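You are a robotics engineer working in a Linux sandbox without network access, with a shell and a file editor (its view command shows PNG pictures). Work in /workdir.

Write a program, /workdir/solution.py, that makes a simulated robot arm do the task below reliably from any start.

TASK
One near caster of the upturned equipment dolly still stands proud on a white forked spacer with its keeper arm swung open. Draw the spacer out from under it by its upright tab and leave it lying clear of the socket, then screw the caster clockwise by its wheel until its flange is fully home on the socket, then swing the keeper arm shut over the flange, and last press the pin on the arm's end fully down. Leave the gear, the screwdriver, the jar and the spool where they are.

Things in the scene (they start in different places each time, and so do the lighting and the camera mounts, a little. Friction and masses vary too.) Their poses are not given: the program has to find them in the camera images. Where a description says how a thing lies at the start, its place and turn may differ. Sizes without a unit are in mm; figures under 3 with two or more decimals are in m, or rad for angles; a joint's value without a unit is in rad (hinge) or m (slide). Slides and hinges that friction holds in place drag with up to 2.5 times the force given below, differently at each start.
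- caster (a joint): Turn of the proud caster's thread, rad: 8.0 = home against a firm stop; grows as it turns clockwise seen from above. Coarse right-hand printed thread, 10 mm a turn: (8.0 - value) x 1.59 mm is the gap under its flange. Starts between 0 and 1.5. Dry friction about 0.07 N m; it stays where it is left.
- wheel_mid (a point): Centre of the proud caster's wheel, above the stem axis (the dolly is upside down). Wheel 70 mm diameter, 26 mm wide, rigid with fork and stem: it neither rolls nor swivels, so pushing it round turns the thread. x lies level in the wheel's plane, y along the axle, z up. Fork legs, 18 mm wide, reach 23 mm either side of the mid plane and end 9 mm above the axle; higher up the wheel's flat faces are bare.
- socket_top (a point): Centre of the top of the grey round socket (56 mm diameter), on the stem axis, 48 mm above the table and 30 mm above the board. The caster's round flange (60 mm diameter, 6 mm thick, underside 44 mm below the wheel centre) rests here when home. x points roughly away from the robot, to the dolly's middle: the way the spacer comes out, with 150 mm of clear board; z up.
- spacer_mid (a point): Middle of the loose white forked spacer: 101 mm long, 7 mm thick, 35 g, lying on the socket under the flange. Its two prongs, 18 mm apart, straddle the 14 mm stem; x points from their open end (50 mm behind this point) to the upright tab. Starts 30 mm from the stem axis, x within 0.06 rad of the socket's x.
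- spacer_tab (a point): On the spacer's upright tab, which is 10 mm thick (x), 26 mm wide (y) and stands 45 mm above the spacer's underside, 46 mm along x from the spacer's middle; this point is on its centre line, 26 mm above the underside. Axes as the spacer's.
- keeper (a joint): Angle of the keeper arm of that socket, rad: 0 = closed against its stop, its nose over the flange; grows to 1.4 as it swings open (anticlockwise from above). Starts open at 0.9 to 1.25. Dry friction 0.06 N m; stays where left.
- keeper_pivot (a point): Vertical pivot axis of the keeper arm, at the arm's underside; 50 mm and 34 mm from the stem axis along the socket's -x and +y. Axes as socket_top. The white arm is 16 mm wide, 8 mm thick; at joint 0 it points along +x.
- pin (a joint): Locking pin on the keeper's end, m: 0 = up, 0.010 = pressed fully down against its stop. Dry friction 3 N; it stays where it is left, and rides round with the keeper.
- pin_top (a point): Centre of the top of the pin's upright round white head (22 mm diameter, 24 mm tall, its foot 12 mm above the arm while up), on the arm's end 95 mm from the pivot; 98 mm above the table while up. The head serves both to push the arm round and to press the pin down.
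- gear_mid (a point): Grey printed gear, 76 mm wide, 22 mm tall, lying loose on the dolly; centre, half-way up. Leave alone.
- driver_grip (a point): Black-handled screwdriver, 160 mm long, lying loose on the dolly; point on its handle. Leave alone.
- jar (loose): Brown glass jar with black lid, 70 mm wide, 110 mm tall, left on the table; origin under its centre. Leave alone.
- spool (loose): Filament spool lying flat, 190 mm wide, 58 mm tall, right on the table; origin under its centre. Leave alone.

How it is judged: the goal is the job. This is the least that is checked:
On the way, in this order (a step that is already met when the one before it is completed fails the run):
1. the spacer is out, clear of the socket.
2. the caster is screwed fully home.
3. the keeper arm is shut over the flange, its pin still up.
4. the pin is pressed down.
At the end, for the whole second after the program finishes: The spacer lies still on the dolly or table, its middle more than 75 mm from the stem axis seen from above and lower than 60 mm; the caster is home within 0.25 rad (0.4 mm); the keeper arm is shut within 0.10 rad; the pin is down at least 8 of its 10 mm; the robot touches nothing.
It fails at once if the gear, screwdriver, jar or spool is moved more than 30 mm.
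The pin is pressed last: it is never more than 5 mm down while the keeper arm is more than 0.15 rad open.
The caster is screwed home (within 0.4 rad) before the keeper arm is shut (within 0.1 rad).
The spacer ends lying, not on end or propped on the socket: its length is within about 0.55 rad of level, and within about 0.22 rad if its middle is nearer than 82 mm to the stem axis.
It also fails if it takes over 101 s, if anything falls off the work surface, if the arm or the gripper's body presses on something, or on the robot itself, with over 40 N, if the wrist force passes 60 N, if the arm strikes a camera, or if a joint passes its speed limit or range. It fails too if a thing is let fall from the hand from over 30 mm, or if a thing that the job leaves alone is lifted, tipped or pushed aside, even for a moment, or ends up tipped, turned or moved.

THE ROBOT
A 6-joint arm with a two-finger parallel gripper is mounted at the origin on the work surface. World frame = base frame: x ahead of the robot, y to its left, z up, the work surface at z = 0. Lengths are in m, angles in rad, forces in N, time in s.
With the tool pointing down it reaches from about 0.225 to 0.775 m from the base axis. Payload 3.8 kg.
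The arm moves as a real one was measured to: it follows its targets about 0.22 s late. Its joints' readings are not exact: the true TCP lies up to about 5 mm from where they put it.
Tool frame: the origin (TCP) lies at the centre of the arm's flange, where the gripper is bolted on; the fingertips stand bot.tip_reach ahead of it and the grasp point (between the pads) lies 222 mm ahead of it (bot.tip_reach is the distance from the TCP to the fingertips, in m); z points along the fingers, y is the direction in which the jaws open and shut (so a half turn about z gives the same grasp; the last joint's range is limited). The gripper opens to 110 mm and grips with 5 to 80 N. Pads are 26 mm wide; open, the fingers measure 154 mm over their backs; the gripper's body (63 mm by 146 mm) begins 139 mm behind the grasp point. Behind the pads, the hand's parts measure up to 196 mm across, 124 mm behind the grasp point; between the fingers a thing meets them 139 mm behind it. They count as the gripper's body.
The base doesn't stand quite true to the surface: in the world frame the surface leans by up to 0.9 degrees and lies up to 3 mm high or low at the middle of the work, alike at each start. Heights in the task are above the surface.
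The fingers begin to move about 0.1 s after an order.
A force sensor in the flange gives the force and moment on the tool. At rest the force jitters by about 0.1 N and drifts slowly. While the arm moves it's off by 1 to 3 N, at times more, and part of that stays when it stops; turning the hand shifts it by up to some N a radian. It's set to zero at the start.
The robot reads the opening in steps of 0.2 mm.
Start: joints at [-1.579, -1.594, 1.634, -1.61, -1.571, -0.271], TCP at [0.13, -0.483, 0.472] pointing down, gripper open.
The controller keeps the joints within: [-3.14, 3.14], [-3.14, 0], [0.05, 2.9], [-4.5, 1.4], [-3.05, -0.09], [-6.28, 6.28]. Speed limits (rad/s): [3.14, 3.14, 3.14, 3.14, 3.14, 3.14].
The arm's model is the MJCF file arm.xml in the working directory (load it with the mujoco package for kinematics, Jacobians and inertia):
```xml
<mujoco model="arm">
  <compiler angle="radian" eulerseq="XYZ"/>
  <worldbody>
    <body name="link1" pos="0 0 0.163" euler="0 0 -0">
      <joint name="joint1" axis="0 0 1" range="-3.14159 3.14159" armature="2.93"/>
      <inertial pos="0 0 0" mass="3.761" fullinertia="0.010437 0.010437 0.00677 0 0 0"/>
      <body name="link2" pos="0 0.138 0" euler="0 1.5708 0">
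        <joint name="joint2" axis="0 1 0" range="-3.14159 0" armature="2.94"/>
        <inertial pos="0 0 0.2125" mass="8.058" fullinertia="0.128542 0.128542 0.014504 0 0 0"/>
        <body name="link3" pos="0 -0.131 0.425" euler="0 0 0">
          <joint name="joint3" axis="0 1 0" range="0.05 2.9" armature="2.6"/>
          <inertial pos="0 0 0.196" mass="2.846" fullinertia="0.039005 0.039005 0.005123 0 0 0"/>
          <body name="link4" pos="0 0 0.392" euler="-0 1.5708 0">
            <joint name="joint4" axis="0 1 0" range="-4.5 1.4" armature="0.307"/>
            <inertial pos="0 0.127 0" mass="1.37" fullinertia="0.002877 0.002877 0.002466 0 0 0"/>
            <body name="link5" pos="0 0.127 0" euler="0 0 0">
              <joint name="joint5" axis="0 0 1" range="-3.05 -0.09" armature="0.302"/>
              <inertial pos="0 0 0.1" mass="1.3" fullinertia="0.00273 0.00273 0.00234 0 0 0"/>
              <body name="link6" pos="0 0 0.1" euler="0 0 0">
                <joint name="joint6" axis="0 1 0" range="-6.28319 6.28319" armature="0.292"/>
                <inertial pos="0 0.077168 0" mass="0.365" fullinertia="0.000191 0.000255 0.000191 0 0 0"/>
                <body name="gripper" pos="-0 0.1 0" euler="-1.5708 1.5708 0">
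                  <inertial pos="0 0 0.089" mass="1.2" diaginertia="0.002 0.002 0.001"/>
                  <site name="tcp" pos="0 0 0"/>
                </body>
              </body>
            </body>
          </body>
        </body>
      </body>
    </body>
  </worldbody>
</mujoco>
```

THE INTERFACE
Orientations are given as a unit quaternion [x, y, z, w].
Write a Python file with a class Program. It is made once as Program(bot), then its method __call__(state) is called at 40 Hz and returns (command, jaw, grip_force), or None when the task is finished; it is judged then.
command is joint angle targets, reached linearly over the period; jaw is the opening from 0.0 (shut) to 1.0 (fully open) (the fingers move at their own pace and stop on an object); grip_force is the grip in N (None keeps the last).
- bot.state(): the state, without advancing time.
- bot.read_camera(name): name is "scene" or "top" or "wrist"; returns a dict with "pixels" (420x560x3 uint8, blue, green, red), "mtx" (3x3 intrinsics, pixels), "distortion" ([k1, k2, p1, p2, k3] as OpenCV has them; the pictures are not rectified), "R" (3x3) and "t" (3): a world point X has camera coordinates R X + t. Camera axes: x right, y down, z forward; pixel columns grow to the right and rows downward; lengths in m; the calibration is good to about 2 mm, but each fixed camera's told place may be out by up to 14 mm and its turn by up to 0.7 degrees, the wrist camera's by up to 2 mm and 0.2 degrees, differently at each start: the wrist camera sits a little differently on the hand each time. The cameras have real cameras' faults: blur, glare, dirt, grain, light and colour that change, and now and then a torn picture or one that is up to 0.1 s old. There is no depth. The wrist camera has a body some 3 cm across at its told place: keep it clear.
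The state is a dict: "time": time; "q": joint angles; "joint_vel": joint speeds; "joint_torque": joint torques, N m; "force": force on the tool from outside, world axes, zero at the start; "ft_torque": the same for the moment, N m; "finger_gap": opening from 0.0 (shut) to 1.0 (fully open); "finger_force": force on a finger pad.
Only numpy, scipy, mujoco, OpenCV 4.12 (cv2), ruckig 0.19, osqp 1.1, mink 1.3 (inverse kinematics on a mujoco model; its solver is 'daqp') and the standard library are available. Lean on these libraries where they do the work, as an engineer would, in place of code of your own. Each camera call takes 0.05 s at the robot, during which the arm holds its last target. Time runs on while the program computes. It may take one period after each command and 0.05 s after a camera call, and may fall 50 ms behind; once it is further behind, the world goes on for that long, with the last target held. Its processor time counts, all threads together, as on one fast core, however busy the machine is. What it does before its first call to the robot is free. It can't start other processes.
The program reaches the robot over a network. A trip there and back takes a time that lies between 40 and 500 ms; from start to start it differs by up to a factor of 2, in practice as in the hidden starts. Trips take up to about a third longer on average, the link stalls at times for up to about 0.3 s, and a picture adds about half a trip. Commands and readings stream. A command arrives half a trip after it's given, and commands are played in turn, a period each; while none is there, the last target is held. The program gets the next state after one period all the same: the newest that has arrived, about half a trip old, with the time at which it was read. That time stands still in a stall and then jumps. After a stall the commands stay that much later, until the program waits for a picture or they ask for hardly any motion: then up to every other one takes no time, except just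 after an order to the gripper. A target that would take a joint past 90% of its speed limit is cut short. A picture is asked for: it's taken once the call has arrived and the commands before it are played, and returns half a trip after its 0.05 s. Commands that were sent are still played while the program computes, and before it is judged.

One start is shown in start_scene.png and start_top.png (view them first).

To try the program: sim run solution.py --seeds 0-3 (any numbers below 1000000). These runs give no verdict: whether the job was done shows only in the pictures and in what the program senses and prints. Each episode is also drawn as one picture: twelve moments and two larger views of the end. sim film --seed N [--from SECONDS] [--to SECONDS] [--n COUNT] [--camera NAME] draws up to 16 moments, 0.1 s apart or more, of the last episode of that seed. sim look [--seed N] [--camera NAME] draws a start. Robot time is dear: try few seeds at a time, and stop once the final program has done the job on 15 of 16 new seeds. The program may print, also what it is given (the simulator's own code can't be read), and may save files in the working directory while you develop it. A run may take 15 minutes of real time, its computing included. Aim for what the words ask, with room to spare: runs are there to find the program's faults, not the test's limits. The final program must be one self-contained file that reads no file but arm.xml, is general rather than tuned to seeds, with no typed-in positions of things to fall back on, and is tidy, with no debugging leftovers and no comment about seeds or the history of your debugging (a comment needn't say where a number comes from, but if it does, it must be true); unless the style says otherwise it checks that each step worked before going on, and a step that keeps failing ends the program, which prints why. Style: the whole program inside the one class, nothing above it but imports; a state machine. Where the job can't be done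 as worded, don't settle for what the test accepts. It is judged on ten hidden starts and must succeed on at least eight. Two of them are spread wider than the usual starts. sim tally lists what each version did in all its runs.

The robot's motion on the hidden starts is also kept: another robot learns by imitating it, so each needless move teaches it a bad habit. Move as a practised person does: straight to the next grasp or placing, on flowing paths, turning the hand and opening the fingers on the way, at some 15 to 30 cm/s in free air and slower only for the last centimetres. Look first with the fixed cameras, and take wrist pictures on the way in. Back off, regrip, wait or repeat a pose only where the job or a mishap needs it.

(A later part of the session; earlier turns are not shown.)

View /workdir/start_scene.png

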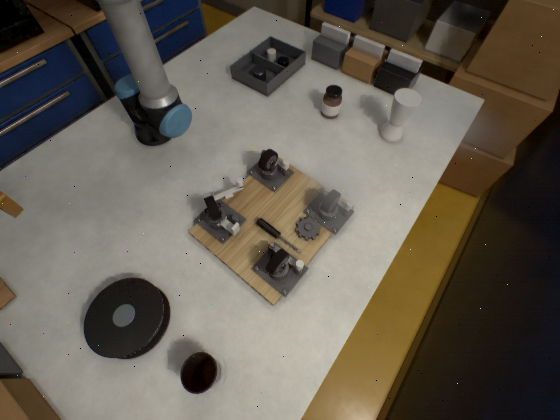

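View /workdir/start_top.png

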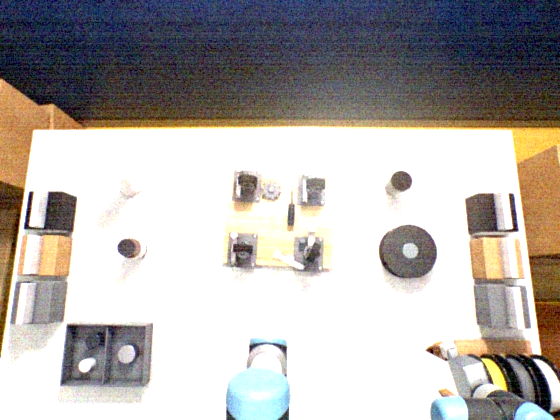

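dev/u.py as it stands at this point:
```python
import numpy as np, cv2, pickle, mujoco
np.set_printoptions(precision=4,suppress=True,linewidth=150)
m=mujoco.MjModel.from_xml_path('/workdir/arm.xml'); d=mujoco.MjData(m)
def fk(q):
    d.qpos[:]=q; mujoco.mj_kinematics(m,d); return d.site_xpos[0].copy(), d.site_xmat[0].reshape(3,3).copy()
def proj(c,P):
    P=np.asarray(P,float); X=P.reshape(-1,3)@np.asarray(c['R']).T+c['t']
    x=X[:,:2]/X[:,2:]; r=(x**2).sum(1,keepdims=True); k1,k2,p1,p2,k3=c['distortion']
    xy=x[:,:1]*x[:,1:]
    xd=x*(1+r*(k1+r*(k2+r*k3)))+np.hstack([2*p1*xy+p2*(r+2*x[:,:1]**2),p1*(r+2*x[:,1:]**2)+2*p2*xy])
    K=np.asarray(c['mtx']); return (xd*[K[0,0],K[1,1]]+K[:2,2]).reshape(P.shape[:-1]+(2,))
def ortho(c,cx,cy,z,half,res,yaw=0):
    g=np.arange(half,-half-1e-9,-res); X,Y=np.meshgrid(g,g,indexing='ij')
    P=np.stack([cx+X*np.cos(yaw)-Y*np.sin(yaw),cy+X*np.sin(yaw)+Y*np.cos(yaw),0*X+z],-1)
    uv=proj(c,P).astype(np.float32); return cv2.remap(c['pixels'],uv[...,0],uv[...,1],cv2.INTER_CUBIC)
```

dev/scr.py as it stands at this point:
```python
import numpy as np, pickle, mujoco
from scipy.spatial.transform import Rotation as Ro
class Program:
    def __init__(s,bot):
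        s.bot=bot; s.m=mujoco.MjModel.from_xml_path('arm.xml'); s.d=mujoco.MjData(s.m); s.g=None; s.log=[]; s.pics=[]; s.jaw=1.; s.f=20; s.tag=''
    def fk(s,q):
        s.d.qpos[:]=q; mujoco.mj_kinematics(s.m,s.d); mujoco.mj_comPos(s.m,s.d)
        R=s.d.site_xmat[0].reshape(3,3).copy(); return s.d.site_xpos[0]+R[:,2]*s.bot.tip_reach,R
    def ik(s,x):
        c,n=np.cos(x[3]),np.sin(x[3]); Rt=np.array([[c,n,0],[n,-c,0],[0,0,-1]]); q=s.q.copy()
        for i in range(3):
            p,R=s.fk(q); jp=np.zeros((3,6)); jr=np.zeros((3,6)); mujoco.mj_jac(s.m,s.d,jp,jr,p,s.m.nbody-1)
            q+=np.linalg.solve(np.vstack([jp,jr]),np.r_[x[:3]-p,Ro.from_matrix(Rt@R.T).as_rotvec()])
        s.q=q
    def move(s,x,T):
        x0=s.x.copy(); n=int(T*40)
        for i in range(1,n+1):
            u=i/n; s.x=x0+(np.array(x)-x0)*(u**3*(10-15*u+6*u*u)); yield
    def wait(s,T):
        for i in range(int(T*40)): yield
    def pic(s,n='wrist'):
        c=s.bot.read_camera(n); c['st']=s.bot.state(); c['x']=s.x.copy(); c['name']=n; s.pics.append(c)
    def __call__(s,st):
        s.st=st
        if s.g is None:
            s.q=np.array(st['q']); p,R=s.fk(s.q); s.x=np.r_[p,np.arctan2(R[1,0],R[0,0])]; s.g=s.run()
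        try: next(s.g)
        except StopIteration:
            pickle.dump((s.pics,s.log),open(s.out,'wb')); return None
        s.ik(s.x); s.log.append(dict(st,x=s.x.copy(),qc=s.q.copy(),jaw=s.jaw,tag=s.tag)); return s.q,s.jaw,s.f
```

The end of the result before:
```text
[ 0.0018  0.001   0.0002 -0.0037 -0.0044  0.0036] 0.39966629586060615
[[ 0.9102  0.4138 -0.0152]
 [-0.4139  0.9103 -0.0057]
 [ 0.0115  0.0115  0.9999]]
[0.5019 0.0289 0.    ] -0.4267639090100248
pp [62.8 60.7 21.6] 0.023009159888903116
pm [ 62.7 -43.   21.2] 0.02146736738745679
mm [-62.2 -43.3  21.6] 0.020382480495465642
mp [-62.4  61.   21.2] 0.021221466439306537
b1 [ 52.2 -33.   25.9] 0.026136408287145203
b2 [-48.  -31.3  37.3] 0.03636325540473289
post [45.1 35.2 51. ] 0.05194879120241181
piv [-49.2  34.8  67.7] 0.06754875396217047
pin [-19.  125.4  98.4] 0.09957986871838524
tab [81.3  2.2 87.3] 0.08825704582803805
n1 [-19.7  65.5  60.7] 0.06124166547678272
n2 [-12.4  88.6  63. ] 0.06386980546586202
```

```bash
cd /workdir; sed -i 's/Rt=np.array(\[\[c,n,0\],\[n,-c,0\],\[0,0,-1\]\])/Rt=Ro.from_euler("ZYX",[x[3],x[4],np.pi]).as_matrix()/; s/s.x=np.r_\[p,np.arctan2(R\[1,0\],R\[0,0\])\]/s.x=np.r_[p,np.arctan2(R[1,0],R[0,0]),0]/' dev/scr.py
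cat dev/scr.py - > dev/e2.py <<'E'
    out='data/e2.pkl'
    def run(s):
        yaw=-0.427; c,n=np.cos(yaw),np.sin(yaw)
        def P(x,y,z,a,p=0): return np.array([0.5019+(c*x-n*y)/1000,0.0289+(n*x+c*y)/1000,z/1000,yaw+2*np.pi+a,p])
        def go(tag,p,T,w=0.6):
            s.tag=tag; yield from s.move(p,T); yield from s.wait(w)
        s.jaw=0.5
        yield from go('hover',P(79,1,130,0),3.5); s.pic()
        yield from go('down',P(78.5,1,63,0,0.11),1.2)
        s.jaw=0; s.f=20; s.tag='grip'; yield from s.wait(1.2); s.pic()
        yield from go('draw',P(135,1,62,0,0.06),1.2,0.3); s.pic()
        yield from go('carry',P(163,1,43,0,0),1.2)
        for z in (41,39,37,35): yield from go(f'set{z}',P(163,1,z,0,0),0.3)
        s.jaw=0.45; s.tag='open'; yield from s.wait(1.)
        yield from go('up',P(100,0,150,0),1,0); yield from go('over',P(0,0,150,-0.38),1); s.pic()
        Z=92+12+15
        yield from go('down',P(0,0,Z,-0.38),1)
        s.jaw=0; s.f=25; s.tag='grip'; yield from s.wait(1.2); s.pic()
        a=-0.38; ex=np.array([np.cos(a),np.sin(a)]); ey=np.array([-ex[1],ex[0]])
        for t,v,z in (('+y',ey*2,0),('-y',-ey*2,0),('0',0*ey,0),('+x',ex*2,0),('-x',-ex*2,0),('0b',0*ey,0),('+z',0*ey,1),('-z',0*ey,-1),('0c',0*ey,0)):
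            yield from go(t,P(*v,Z+z,a),0.3)
        yield from go('turn',P(0,0,Z-7.3*1.59,-7.7),6); s.pic()
        for k in range(5): yield from go(f't{k}',P(0,0,Z-7.6*1.59,-7.8-0.1*k),0.3)
        s.jaw=0.45; s.tag='open'; yield from s.wait(1.)
        yield from go('up',P(0,0,150,-8.2),1); s.pic()
        k=1.25
        def K(k,z): return P(-50+95*np.cos(k),34+95*np.sin(k),z,k-2*np.pi)
        s.jaw=0.5
        yield from go('over',K(k,150),2); s.pic()
        yield from go('down',K(k,80),1)
        s.jaw=0; s.f=15; s.tag='grip'; yield from s.wait(1.2); s.pic()
        s.tag='swing'
        for i in range(1,81):
            u=i/80; s.x=K(k+(0.04-k)*u**3*(10-15*u+6*u*u),80); yield
        yield from s.wait(0.6)
        for kk in (0.02,0,-0.02,-0.04,-0.01): yield from go(f'k{kk}',K(kk,80),0.3)
        s.f=25
        for z in (76,72,70,68,66): yield from go(f'p{z}',K(-0.01,z),0.3)
        s.jaw=0.35; s.tag='open'; yield from s.wait(1.)
        yield from go('up',K(0,160),1); s.pic()
E
sim run dev/e2.py --seeds 0; cd dev; cat > lg.py <<'E'
from u import *
import itertools
pics,log=pickle.load(open('../data/e2.pkl','rb'))
for t,g in itertools.groupby(log,lambda l:l['tag']):
    g=list(g)
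    for l in (g[::12] if t in('turn','swing','draw') else g[::6] if t in ('grip',) else [])+[g[-1]]:
        p,R=fk(l['q']); p=p+R[:,2]*.2413; a=l['x'][3]; Rz=np.array([[np.cos(a),np.sin(a),0],[-np.sin(a),np.cos(a),0],[0,0,1]])
        print(f"{t:7s}{l['time']:6.2f} a={a:6.2f} e={(Rz@(p-l['x'][:3])*1000).round(1)} dq6={l['q'][5]-l['qc'][5]:.3f} Fw={l['force'].round(1)} Ft={(Rz@l['force']).round(1)} T={l['ft_torque'].round(2)} gap={l['finger_gap']*110:.1f} ff={l['finger_force']:.1f}")
ims=[c['pixels'] for c in pics]; ims+=[0*ims[0]]*(-len(ims)%3)
cv2.imwrite('/tmp/o.png',np.vstack([np.hstack(ims[i:i+3]) for i in range(0,len(ims),3)]))
E
python lg.py
```

View /tmp/o.png

```text
seed 0: ran (66.67 s, 0.06 s of it while the program computed)
  peaks (forces smoothed over 0.04 s; joint_speed as a share of its limit): {'wrist_N': 22.16, 'joint_speed': 0.81}
seed 0 drawn, picture: /workdir/pics/film_3_0.png
1 run
hover    3.95 a=  5.86 e=[-0.1 -0.2  0. ] dq6=0.001 Fw=[  4.  -17.1  -0.3] Ft=[ 10.7 -13.9  -0.3] T=[-0.58 -0.15 -0.13] gap=55.0 ff=0.0
down     6.12 a=  5.86 e=[ 0.  -0.   0.2] dq6=0.000 Fw=[  4.2 -16.6  -1. ] Ft=[ 10.7 -13.4  -1. ] T=[-0.7  -0.42 -0.08] gap=55.0 ff=0.0
grip     6.15 a=  5.86 e=[-0.  -0.   0.1] dq6=0.000 Fw=[  4.4 -16.8  -1.1] Ft=[ 11.  -13.4  -1.1] T=[-0.69 -0.41 -0.08] gap=55.0 ff=0.0
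grip     6.28 a=  5.86 e=[-0. -0.  0.] dq6=0.000 Fw=[  4.  -16.6  -1.2] Ft=[ 10.5 -13.5  -1.2] T=[-0.69 -0.41 -0.09] gap=55.0 ff=0.0
grip     6.44 a=  5.86 e=[0. 0. 0.] dq6=0.000 Fw=[  4.2 -16.5  -1.1] Ft=[ 10.7 -13.3  -1.1] T=[-0.69 -0.42 -0.08] gap=55.0 ff=0.0
grip     6.58 a=  5.86 e=[ 0. -0.  0.] dq6=0.000 Fw=[  4.5 -16.8  -0.7] Ft=[ 11.  -13.4  -0.7] T=[-0.74 -0.41 -0.08] gap=23.7 ff=20.1
grip     6.73 a=  5.86 e=[ 0. -0.  0.] dq6=0.000 Fw=[  4.4 -16.8  -0.7] Ft=[ 11.  -13.5  -0.7] T=[-0.7  -0.4  -0.09] gap=23.7 ff=20.0
grip     6.89 a=  5.86 e=[ 0. -0.  0.] dq6=0.000 Fw=[  4.3 -16.9  -0.5] Ft=[ 11.  -13.6  -0.5] T=[-0.71 -0.4  -0.08] gap=23.7 ff=20.0
grip     7.05 a=  5.86 e=[ 0. -0.  0.] dq6=0.000 Fw=[  4.3 -16.8  -0.8] Ft=[ 10.9 -13.5  -0.8] T=[-0.71 -0.4  -0.08] gap=23.7 ff=20.0
grip     7.17 a=  5.86 e=[ 0. -0.  0.] dq6=0.000 Fw=[  4.1 -16.5  -1.1] Ft=[ 10.6 -13.3  -1.1] T=[-0.71 -0.39 -0.09] gap=23.7 ff=20.0
grip     7.32 a=  5.86 e=[ 0. -0.  0.] dq6=0.000 Fw=[  4.2 -16.8  -0.9] Ft=[ 10.8 -13.5  -0.9] T=[-0.71 -0.4  -0.08] gap=23.7 ff=20.0
draw     7.34 a=  5.86 e=[ 0. -0.  0.] dq6=0.000 Fw=[  4.2 -16.8  -0.9] Ft=[ 10.8 -13.5  -0.9] T=[-0.71 -0.39 -0.09] gap=23.7 ff=20.0
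draw     7.94 a=  5.86 e=[-7.2 -0.   0.1] dq6=0.001 Fw=[  4.3 -16.5  -0.8] Ft=[ 10.7 -13.2  -0.8] T=[-0.7  -0.4  -0.08] gap=23.7 ff=20.0
draw     8.28 a=  5.86 e=[-28.2   0.    0.5] dq6=0.005 Fw=[  3.8 -16.6  -1.3] Ft=[ 10.3 -13.5  -1.3] T=[-0.68 -0.37 -0.08] gap=23.7 ff=20.0
draw     8.60 a=  5.86 e=[-32.9   0.    0.6] dq6=0.006 Fw=[  3.9 -17.1  -1.7] Ft=[ 10.7 -14.   -1.7] T=[-0.68 -0.36 -0.1 ] gap=23.7 ff=20.0
draw     8.89 a=  5.86 e=[-14.8   0.    0.3] dq6=0.003 Fw=[  3.8 -17.   -1.2] Ft=[ 10.5 -13.9  -1.2] T=[-0.67 -0.36 -0.09] gap=23.7 ff=20.0
draw     9.14 a=  5.86 e=[-3.1 -0.  -0. ] dq6=0.001 Fw=[  4.2 -16.7  -0.8] Ft=[ 10.7 -13.4  -0.8] T=[-0.66 -0.34 -0.11] gap=23.7 ff=20.0
carry   11.38 a=  5.86 e=[-0.1 -0.   0. ] dq6=0.000 Fw=[  3.5 -17.   -0.7] Ft=[ 10.2 -14.   -0.7] T=[-0.57 -0.15 -0.12] gap=23.7 ff=20.0
set41   12.27 a=  5.86 e=[-0.  -0.   0.1] dq6=-0.000 Fw=[  4.  -17.2  -0.6] Ft=[ 10.8 -14.   -0.6] T=[-0.58 -0.16 -0.13] gap=23.7 ff=20.0
set39   13.18 a=  5.86 e=[-0. -0.  0.] dq6=-0.000 Fw=[  4.4 -16.8  -0.2] Ft=[ 10.9 -13.5  -0.2] T=[-0.57 -0.17 -0.15] gap=23.7 ff=20.0
set37   14.08 a=  5.86 e=[0.2 0.  0.7] dq6=-0.000 Fw=[  1.8 -16.8   7.9] Ft=[  8.6 -14.5   7.9] T=[-0.44  0.71 -0.12] gap=23.7 ff=20.0
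set35   14.98 a=  5.86 e=[1.  0.  1.9] dq6=-0.000 Fw=[ -0.6 -16.9  20.1] Ft=[  6.4 -15.6  20.1] T=[-0.51  1.5  -0.14] gap=23.7 ff=20.0
open    15.99 a=  5.86 e=[-0. -0. -0.] dq6=0.000 Fw=[  4.  -17.1  -0.1] Ft=[ 10.8 -13.9  -0.1] T=[-0.58 -0.15 -0.14] gap=49.5 ff=0.0
up      16.99 a=  5.86 e=[ 28.2   0.6 -50.4] dq6=-0.007 Fw=[  4.7 -17.3  -0.2] Ft=[ 11.5 -13.8  -0.2] T=[-0.58 -0.17 -0.15] gap=49.5 ff=0.0
over    18.58 a=  5.48 e=[0.4 0.2 0. ] dq6=-0.002 Fw=[  1.5 -18.9   0.3] Ft=[ 14.7 -12.    0.3] T=[-0.63 -0.06 -0.17] gap=49.5 ff=0.0
down    20.55 a=  5.48 e=[-0.  -0.   0.1] dq6=0.000 Fw=[  1.2 -18.9  -0.1] Ft=[ 14.5 -12.2  -0.1] T=[-0.64 -0.06 -0.16] gap=49.5 ff=0.0
grip    20.57 a=  5.48 e=[-0.  -0.   0.1] dq6=0.000 Fw=[  1.3 -18.9  -0. ] Ft=[ 14.5 -12.1  -0. ] T=[-0.64 -0.06 -0.16] gap=49.5 ff=0.0
grip    20.72 a=  5.48 e=[0. 0. 0.] dq6=-0.000 Fw=[  1.3 -18.8   0.2] Ft=[ 14.5 -12.1   0.2] T=[-0.63 -0.05 -0.17] gap=49.5 ff=0.0
grip    20.88 a=  5.48 e=[0. 0. 0.] dq6=0.000 Fw=[  1.4 -19.    0.2] Ft=[ 14.7 -12.1   0.2] T=[-0.64 -0.05 -0.16] gap=49.0 ff=0.0
grip    20.99 a=  5.48 e=[0. 0. 0.] dq6=0.000 Fw=[  1.4 -18.5   0. ] Ft=[ 14.4 -11.8   0. ] T=[-0.52 -0.13 -0.22] gap=24.6 ff=24.7
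grip    21.17 a=  5.48 e=[0. 0. 0.] dq6=0.000 Fw=[  1.4 -18.5   0.1] Ft=[ 14.3 -11.7   0.1] T=[-0.53 -0.15 -0.23] gap=24.6 ff=24.7
grip    21.31 a=  5.48 e=[0. 0. 0.] dq6=0.000 Fw=[  1.4 -18.7  -0.1] Ft=[ 14.4 -11.9  -0.1] T=[-0.53 -0.14 -0.23] gap=24.6 ff=24.7
grip    21.47 a=  5.48 e=[-0.   0.1  0. ] dq6=0.000 Fw=[  1.3 -18.6  -0. ] Ft=[ 14.4 -11.9  -0. ] T=[-0.53 -0.15 -0.22] gap=24.6 ff=24.7
grip    21.60 a=  5.48 e=[0. 0. 0.] dq6=0.000 Fw=[  1.7 -18.7   0.3] Ft=[ 14.7 -11.7   0.3] T=[-0.54 -0.14 -0.23] gap=24.6 ff=24.7
grip    21.75 a=  5.48 e=[0.  0.1 0. ] dq6=0.000 Fw=[  1.4 -18.2  -0. ] Ft=[ 14.1 -11.5  -0. ] T=[-0.53 -0.15 -0.23] gap=24.6 ff=24.7
+y      22.98 a=  5.48 e=[ 0.2 -0.9 -0. ] dq6=-0.000 Fw=[ -3.8 -22.7   3.1] Ft=[ 13.8 -18.5   3.1] T=[-2.2   1.74 -0.23] gap=24.4 ff=24.7
-y      23.90 a=  5.48 e=[-0.1  1.   0.1] dq6=0.000 Fw=[  6.9 -14.   -2.7] Ft=[14.9 -4.7 -2.7] T=[ 1.1  -2.06 -0.24] gap=24.4 ff=24.8
0       24.81 a=  5.48 e=[-0.  -0.1  0.1] dq6=-0.001 Fw=[  1.6 -17.6   0. ] Ft=[ 13.9 -11.    0. ] T=[-0.3  -0.41 -0.21] gap=24.4 ff=24.7
+x      25.71 a=  5.48 e=[-0.8  0.1 -0.1] dq6=0.000 Fw=[ -4.  -14.4   3.7] Ft=[  7.6 -12.8   3.7] T=[ 0.88  1.52 -0.24] gap=24.4 ff=24.8
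-x      26.59 a=  5.48 e=[ 1.  -0.   0.1] dq6=-0.001 Fw=[  5.  -22.6  -3.1] Ft=[ 19.8 -12.   -3.1] T=[-1.78 -1.57 -0.22] gap=24.4 ff=24.8
0b      27.49 a=  5.48 e=[-0.1  0.1  0. ] dq6=0.000 Fw=[  1.6 -18.4   0.2] Ft=[ 14.4 -11.6   0.2] T=[-0.48 -0.15 -0.22] gap=24.4 ff=24.8
+z      28.37 a=  5.48 e=[-0.3 -0.1 -0.6] dq6=0.000 Fw=[  3.4 -18.7  -9.6] Ft=[ 15.9 -10.5  -9.6] T=[-0.57 -1.   -0.23] gap=24.4 ff=24.8
-z      29.29 a=  5.48 e=[0.2 0.2 0.7] dq6=0.000 Fw=[ -0.5 -18.8   7.7] Ft=[ 13.3 -13.3   7.7] T=[-0.52  0.52 -0.22] gap=24.4 ff=24.8
0c      30.15 a=  5.48 e=[ 0.  0. -0.] dq6=0.000 Fw=[  1.3 -18.8  -0.2] Ft=[ 14.5 -12.1  -0.2] T=[-0.61 -0.22 -0.23] gap=24.4 ff=24.8
turn    30.15 a=  5.48 e=[ 0.  0. -0.] dq6=0.000 Fw=[  1.3 -18.8  -0.2] Ft=[ 14.5 -12.1  -0.2] T=[-0.61 -0.22 -0.23] gap=24.4 ff=24.8
turn    30.52 a=  5.47 e=[0. 0. 0.] dq6=-0.011 Fw=[  1.5 -18.7  -0.5] Ft=[ 14.7 -11.7  -0.5] T=[-0.61 -0.25 -0.23] gap=24.4 ff=24.8
turn    30.83 a=  5.41 e=[0.  0.  0.1] dq6=-0.067 Fw=[  1.7 -18.5  -0.3] Ft=[ 15.4 -10.5  -0.3] T=[-0.62 -0.22 -0.16] gap=24.4 ff=24.7
turn    31.11 a=  5.27 e=[0.  0.  0.3] dq6=-0.180 Fw=[  1.  -18.9  -0.3] Ft=[16.6 -9.1 -0.3] T=[-0.61 -0.17 -0.1 ] gap=24.4 ff=24.7
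turn    31.42 a=  5.03 e=[-0.   0.1  0.5] dq6=-0.325 Fw=[  0.4 -19.   -0.4] Ft=[18.2 -5.5 -0.4] T=[-0.57 -0.16 -0.1 ] gap=24.4 ff=24.7
turn    31.73 a=  4.69 e=[-0.1  0.1  0.8] dq6=-0.482 Fw=[ -1.6 -18.6  -0.2] Ft=[18.6 -1.1 -0.2] T=[-0.51 -0.17 -0.11] gap=24.4 ff=24.7
turn    32.01 a=  4.24 e=[-0.1  0.1  1.1] dq6=-0.662 Fw=[ -3.8 -17.7  -0.1] Ft=[17.5  4.6 -0.1] T=[-0.42 -0.22 -0.1 ] gap=24.4 ff=24.7
turn    32.33 a=  3.71 e=[-0.2 -0.   1.5] dq6=-0.904 Fw=[ -5.8 -17.4  -1.2] Ft=[14.2 11.6 -1.2] T=[-0.37 -0.23 -0.1 ] gap=24.4 ff=24.7
turn    32.63 a=  3.10 e=[-0.2 -0.1  1.8] dq6=-1.085 Fw=[ -7.5 -15.   -0.5] Ft=[ 6.9 15.3 -0.5] T=[-0.29 -0.26 -0.09] gap=24.2 ff=24.7
turn    32.91 a=  2.44 e=[-0.1 -0.2  2. ] dq6=-1.252 Fw=[ -9.1 -10.3  -1.1] Ft=[ 0.3 13.7 -1.1] T=[-0.1  -0.29 -0.05] gap=24.2 ff=24.7
turn    33.18 a=  1.76 e=[ 0.  -0.3  2.3] dq6=-1.381 Fw=[-6.7 -4.7  0.1] Ft=[-3.3  7.5  0.1] T=[ 0.03 -0.55  0.  ] gap=24.2 ff=24.8
turn    33.52 a=  1.08 e=[ 0.1 -0.3  2.2] dq6=-1.316 Fw=[-2.8 -1.1 -1.2] Ft=[-2.3  2.  -1.2] T=[-0.09 -1.    0.07] gap=24.2 ff=24.8
turn    33.83 a=  0.43 e=[ 0.2 -0.3  2.1] dq6=-1.286 Fw=[ 4.9 -2.5 -0.5] Ft=[ 3.4 -4.3 -0.5] T=[-0.51 -1.02  0.09] gap=24.2 ff=24.8
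turn    34.13 a= -0.17 e=[ 0.2 -0.2  1.9] dq6=-1.187 Fw=[ 6.7 -6.8 -0.4] Ft=[ 7.8 -5.6 -0.4] T=[-0.78 -0.54  0.07] gap=24.2 ff=24.8
turn    34.39 a= -0.69 e=[ 0.1 -0.1  1.8] dq6=-1.150 Fw=[  6.8 -11.   -0.3] Ft=[12.3 -4.2 -0.3] T=[-0.67 -0.23  0.03] gap=24.2 ff=24.8
turn    34.73 a= -1.12 e=[-0.  -0.   1.5] dq6=-0.918 Fw=[  6.  -15.4   0.8] Ft=[16.5 -1.4  0.8] T=[-0.43 -0.16 -0.04] gap=24.2 ff=24.8
turn    35.03 a= -1.44 e=[-0.1  0.1  1.1] dq6=-0.717 Fw=[  2.6 -17.7  -0.7] Ft=[17.9  0.3 -0.7] T=[-0.3  -0.24 -0.08] gap=24.2 ff=24.8
turn    35.32 a= -1.66 e=[-0.2  0.1  0.9] dq6=-0.540 Fw=[ -1.3 -18.3   0.1] Ft=[18.3  0.4  0.1] T=[-0.27 -0.3  -0.1 ] gap=24.2 ff=24.8
turn    35.62 a= -1.79 e=[-0.2  0.1  0.6] dq6=-0.337 Fw=[ -3.1 -17.6  -0.2] Ft=[17.8  0.8 -0.2] T=[-0.22 -0.38 -0.11] gap=24.2 ff=24.8
turn    35.92 a= -1.84 e=[-0.2  0.1  0.3] dq6=-0.176 Fw=[ -5.2 -16.8  -0.3] Ft=[17.6 -0.6 -0.3] T=[-0.2  -0.41 -0.11] gap=24.2 ff=24.8
turn    36.23 a= -1.84 e=[-0.2  0.1  0.1] dq6=-0.058 Fw=[ -5.5 -15.9  -1. ] Ft=[16.8 -1.  -1. ] T=[-0.17 -0.43 -0.11] gap=24.2 ff=24.8
turn    36.52 a= -1.84 e=[-0.2  0.1  0. ] dq6=-0.010 Fw=[ -6.1 -15.7  -1. ] Ft=[16.8 -1.7 -1. ] T=[-0.16 -0.41 -0.11] gap=24.2 ff=24.8
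turn    36.78 a= -1.84 e=[-0.2  0.1  0. ] dq6=-0.001 Fw=[ -6.6 -15.6  -0.9] Ft=[16.8 -2.1 -0.9] T=[-0.16 -0.4  -0.12] gap=24.2 ff=24.8
t0      38.04 a= -1.94 e=[-0.2  0.2  0.2] dq6=-0.003 Fw=[ -8.1 -14.7   2.5] Ft=[16.6 -2.2  2.5] T=[-0.12 -0.04 -0.11] gap=24.2 ff=24.8
t1      38.92 a= -2.04 e=[-0.2  0.2  0.2] dq6=-0.005 Fw=[ -7.9 -14.5   1.2] Ft=[16.5 -0.4  1.2] T=[-0.21 -0.16  0.43] gap=24.0 ff=25.2
t2      39.84 a= -2.14 e=[-0.1  0.2  0.2] dq6=-0.004 Fw=[ -9.  -14.7   1.3] Ft=[17.3  0.4  1.3] T=[-0.67 -0.03  0.95] gap=25.3 ff=27.1
t3      40.73 a= -2.24 e=[-0.2  0.2  0.2] dq6=-0.004 Fw=[ -9.4 -13.9   1.4] Ft=[16.7  1.3  1.4] T=[-0.59 -0.08  1.11] gap=27.4 ff=29.0
t4      41.64 a= -2.34 e=[-0.2  0.1  0.2] dq6=-0.005 Fw=[ -9.7 -12.8   0.8] Ft=[15.9  2.   0.8] T=[-0.49 -0.13  1.35] gap=29.6 ff=32.0
open    42.62 a= -2.34 e=[0. 0. 0.] dq6=-0.000 Fw=[-11.2 -12.7  -0.3] Ft=[16.9  0.9 -0.3] T=[-0.42  0.36 -0.15] gap=49.5 ff=0.0
up      44.24 a= -2.34 e=[-0.   0.  -0.2] dq6=-0.000 Fw=[-10.9 -13.1  -0.4] Ft=[17.   1.3 -0.4] T=[-0.44  0.36 -0.16] gap=49.5 ff=0.0
over    47.19 a=  0.82 e=[-0.2 -0.1 -0. ] dq6=0.005 Fw=[ 7.2 -5.7 -0.3] Ft=[ 0.7 -9.1 -0.3] T=[-0.19 -0.25 -0.02] gap=55.0 ff=0.0
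down    49.14 a=  0.82 e=[-0.   0.   0.4] dq6=0.000 Fw=[ 6.6 -5.5  0.3] Ft=[ 0.5 -8.5  0.3] T=[-0.18 -0.24 -0.03] gap=55.0 ff=0.0
grip    49.15 a=  0.82 e=[-0.   0.   0.3] dq6=-0.000 Fw=[ 6.9 -5.9  0.6] Ft=[ 0.4 -9.1  0.6] T=[-0.18 -0.23 -0.03] gap=55.0 ff=0.0
grip    49.32 a=  0.82 e=[-0.   0.   0.1] dq6=-0.000 Fw=[ 6.7 -5.7  0.6] Ft=[ 0.4 -8.8  0.6] T=[-0.18 -0.24 -0.03] gap=55.0 ff=0.0
grip    49.47 a=  0.82 e=[-0.  0.  0.] dq6=0.000 Fw=[ 7.2 -5.8  0.5] Ft=[ 0.6 -9.2  0.5] T=[-0.18 -0.24 -0.03] gap=55.0 ff=0.0
grip    49.62 a=  0.82 e=[-0. -0.  0.] dq6=-0.000 Fw=[ 7.3 -6.   0.5] Ft=[ 0.6 -9.4  0.5] T=[-0.21 -0.29 -0.02] gap=19.5 ff=15.0
grip    49.75 a=  0.82 e=[-0. -0.  0.] dq6=0.000 Fw=[ 7.3 -6.1  0.6] Ft=[ 0.5 -9.5  0.6] T=[-0.21 -0.3  -0.02] gap=19.5 ff=15.0
grip    49.92 a=  0.82 e=[-0. -0.  0.] dq6=-0.000 Fw=[ 7.3 -5.8  0.2] Ft=[ 0.7 -9.3  0.2] T=[-0.21 -0.29 -0.03] gap=19.5 ff=15.0
grip    50.07 a=  0.82 e=[ 0. -0.  0.] dq6=-0.000 Fw=[ 7.2 -5.7  0.2] Ft=[ 0.7 -9.2  0.2] T=[-0.2  -0.29 -0.02] gap=19.5 ff=15.0
grip    50.23 a=  0.82 e=[-0. -0.  0.] dq6=-0.000 Fw=[ 7.2 -6.1  0.4] Ft=[ 0.5 -9.4  0.4] T=[-0.22 -0.29 -0.01] gap=19.5 ff=15.0
grip    50.35 a=  0.82 e=[ 0. -0.  0.] dq6=-0.000 Fw=[ 7.3 -5.9  0.7] Ft=[ 0.7 -9.3  0.7] T=[-0.22 -0.29 -0.02] gap=19.5 ff=15.0
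swing   50.35 a=  0.82 e=[ 0. -0.  0.] dq6=-0.000 Fw=[ 7.3 -5.9  0.7] Ft=[ 0.7 -9.3  0.7] T=[-0.22 -0.29 -0.02] gap=19.5 ff=15.0
swing   50.97 a=  0.78 e=[-0.1  3.8  0. ] dq6=-0.035 Fw=[ 7.  -5.8  0.3] Ft=[ 0.9 -9.1  0.3] T=[-0.21 -0.28 -0.02] gap=19.5 ff=15.0
swing   51.30 a=  0.61 e=[-2.1 19.6 -0. ] dq6=-0.179 Fw=[ 6.4 -5.2  0.9] Ft=[ 2.3 -7.9  0.9] T=[-0.07  0.04 -0.  ] gap=19.5 ff=15.0
swing   51.58 a=  0.30 e=[-8.6 39.2 -0. ] dq6=-0.360 Fw=[ 7.1 -5.2 -0.9] Ft=[ 5.2 -7.1 -0.9] T=[ 0.07 -0.06 -0.01] gap=19.5 ff=15.0
swing   51.91 a= -0.03 e=[-12.   45.4  -0.1] dq6=-0.416 Fw=[ 9.1 -6.1 -3.6] Ft=[ 9.3 -5.8 -3.6] T=[ 0.51 -0.93 -0.03] gap=19.5 ff=15.0
swing   52.16 a= -0.28 e=[-11.3  43.9  -0.2] dq6=-0.399 Fw=[12.1 -9.  -6.1] Ft=[14.1 -5.4 -6.1] T=[ 0.4  -1.76 -0.08] gap=19.5 ff=15.0
swing   52.49 a= -0.38 e=[-3.4 23.  -0.4] dq6=-0.204 Fw=[ 10.9 -14.   -7.8] Ft=[15.3 -8.9 -7.8] T=[-0.15 -1.63 -0.14] gap=19.5 ff=15.0
swing   52.78 a= -0.39 e=[-0.7  6.4 -0.6] dq6=-0.056 Fw=[  8.2 -15.   -9.3] Ft=[ 13.3 -10.8  -9.3] T=[-0.27 -1.   -0.16] gap=19.5 ff=15.0
swing   53.10 a= -0.39 e=[-0.5  0.6 -0.7] dq6=-0.005 Fw=[  5.9 -15.1  -8.3] Ft=[ 11.1 -11.8  -8.3] T=[-0.24 -0.69 -0.16] gap=19.5 ff=15.0
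swing   53.27 a= -0.39 e=[-0.5  0.1 -0.7] dq6=-0.001 Fw=[  6.3 -15.6  -8.2] Ft=[ 11.7 -12.1  -8.2] T=[-0.24 -0.66 -0.15] gap=19.5 ff=15.0
k0.02   54.17 a= -0.41 e=[-0.5  0.1 -0.7] dq6=-0.001 Fw=[  6.1 -15.4  -8.5] Ft=[ 11.7 -11.7  -8.5] T=[-0.24 -0.68 -0.16] gap=19.5 ff=15.0
k0      55.07 a= -0.43 e=[-0.5  0.2 -0.7] dq6=-0.001 Fw=[  6.  -14.9  -9.1] Ft=[ 11.7 -11.1  -9.1] T=[ 0.   -0.81 -0.15] gap=19.5 ff=15.0
k-0.02  55.98 a= -0.45 e=[-0.6  1.3 -0.6] dq6=-0.001 Fw=[ 10.   -8.  -10.1] Ft=[ 12.5  -2.9 -10.1] T=[ 2.32 -2.08 -0.09] gap=19.5 ff=15.0
k-0.04  56.86 a= -0.47 e=[-0.8  2.3 -0.5] dq6=-0.001 Fw=[ 13.6  -1.  -10.9] Ft=[ 12.6   5.2 -10.9] T=[ 4.65 -3.33 -0.07] gap=19.7 ff=14.9
k-0.01  57.76 a= -0.44 e=[-0.6  0.7 -0.6] dq6=0.001 Fw=[  7.9 -10.9  -9.3] Ft=[11.8 -6.6 -9.3] T=[ 1.36 -1.37 -0.16] gap=19.5 ff=15.0
p76     58.65 a= -0.44 e=[-0.3  0.8  0.3] dq6=0.000 Fw=[  3.5 -10.5   3.3] Ft=[ 7.6 -8.   3.3] T=[ 1.5   0.13 -0.16] gap=19.2 ff=25.0
p72     59.58 a= -0.44 e=[-0.4  0.9  0.3] dq6=0.000 Fw=[  3.7 -10.3   3. ] Ft=[ 7.7 -7.7  3. ] T=[ 1.6   0.09 -0.15] gap=19.2 ff=25.0
p70     60.47 a= -0.44 e=[-0.4  0.9  0.2] dq6=0.000 Fw=[ 3.3 -9.9  3. ] Ft=[ 7.2 -7.6  3. ] T=[ 1.64  0.09 -0.15] gap=19.2 ff=25.0
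p68     61.36 a= -0.44 e=[-0.3  0.9  0.4] dq6=0.000 Fw=[  3.1 -10.4   5.5] Ft=[ 7.2 -8.1  5.5] T=[ 1.7   0.4  -0.14] gap=19.2 ff=25.0
p66     62.27 a= -0.44 e=[0.  1.  1.3] dq6=-0.000 Fw=[-2.  -9.5 19.9] Ft=[ 2.2 -9.5 19.9] T=[ 1.88  2.04 -0.09] gap=19.2 ff=25.0
open    63.26 a= -0.44 e=[-0.  0.  0.] dq6=0.000 Fw=[  4.2 -16.8  -0.3] Ft=[ 10.9 -13.4  -0.3] T=[-0.57 -0.16 -0.14] gap=38.5 ff=0.0
up      64.88 a= -0.43 e=[ 0.   0.  -0.4] dq6=0.000 Fw=[  4.5 -16.8  -0.4] Ft=[ 11.1 -13.4  -0.4] T=[-0.57 -0.16 -0.14] gap=38.5 ff=0.0
```

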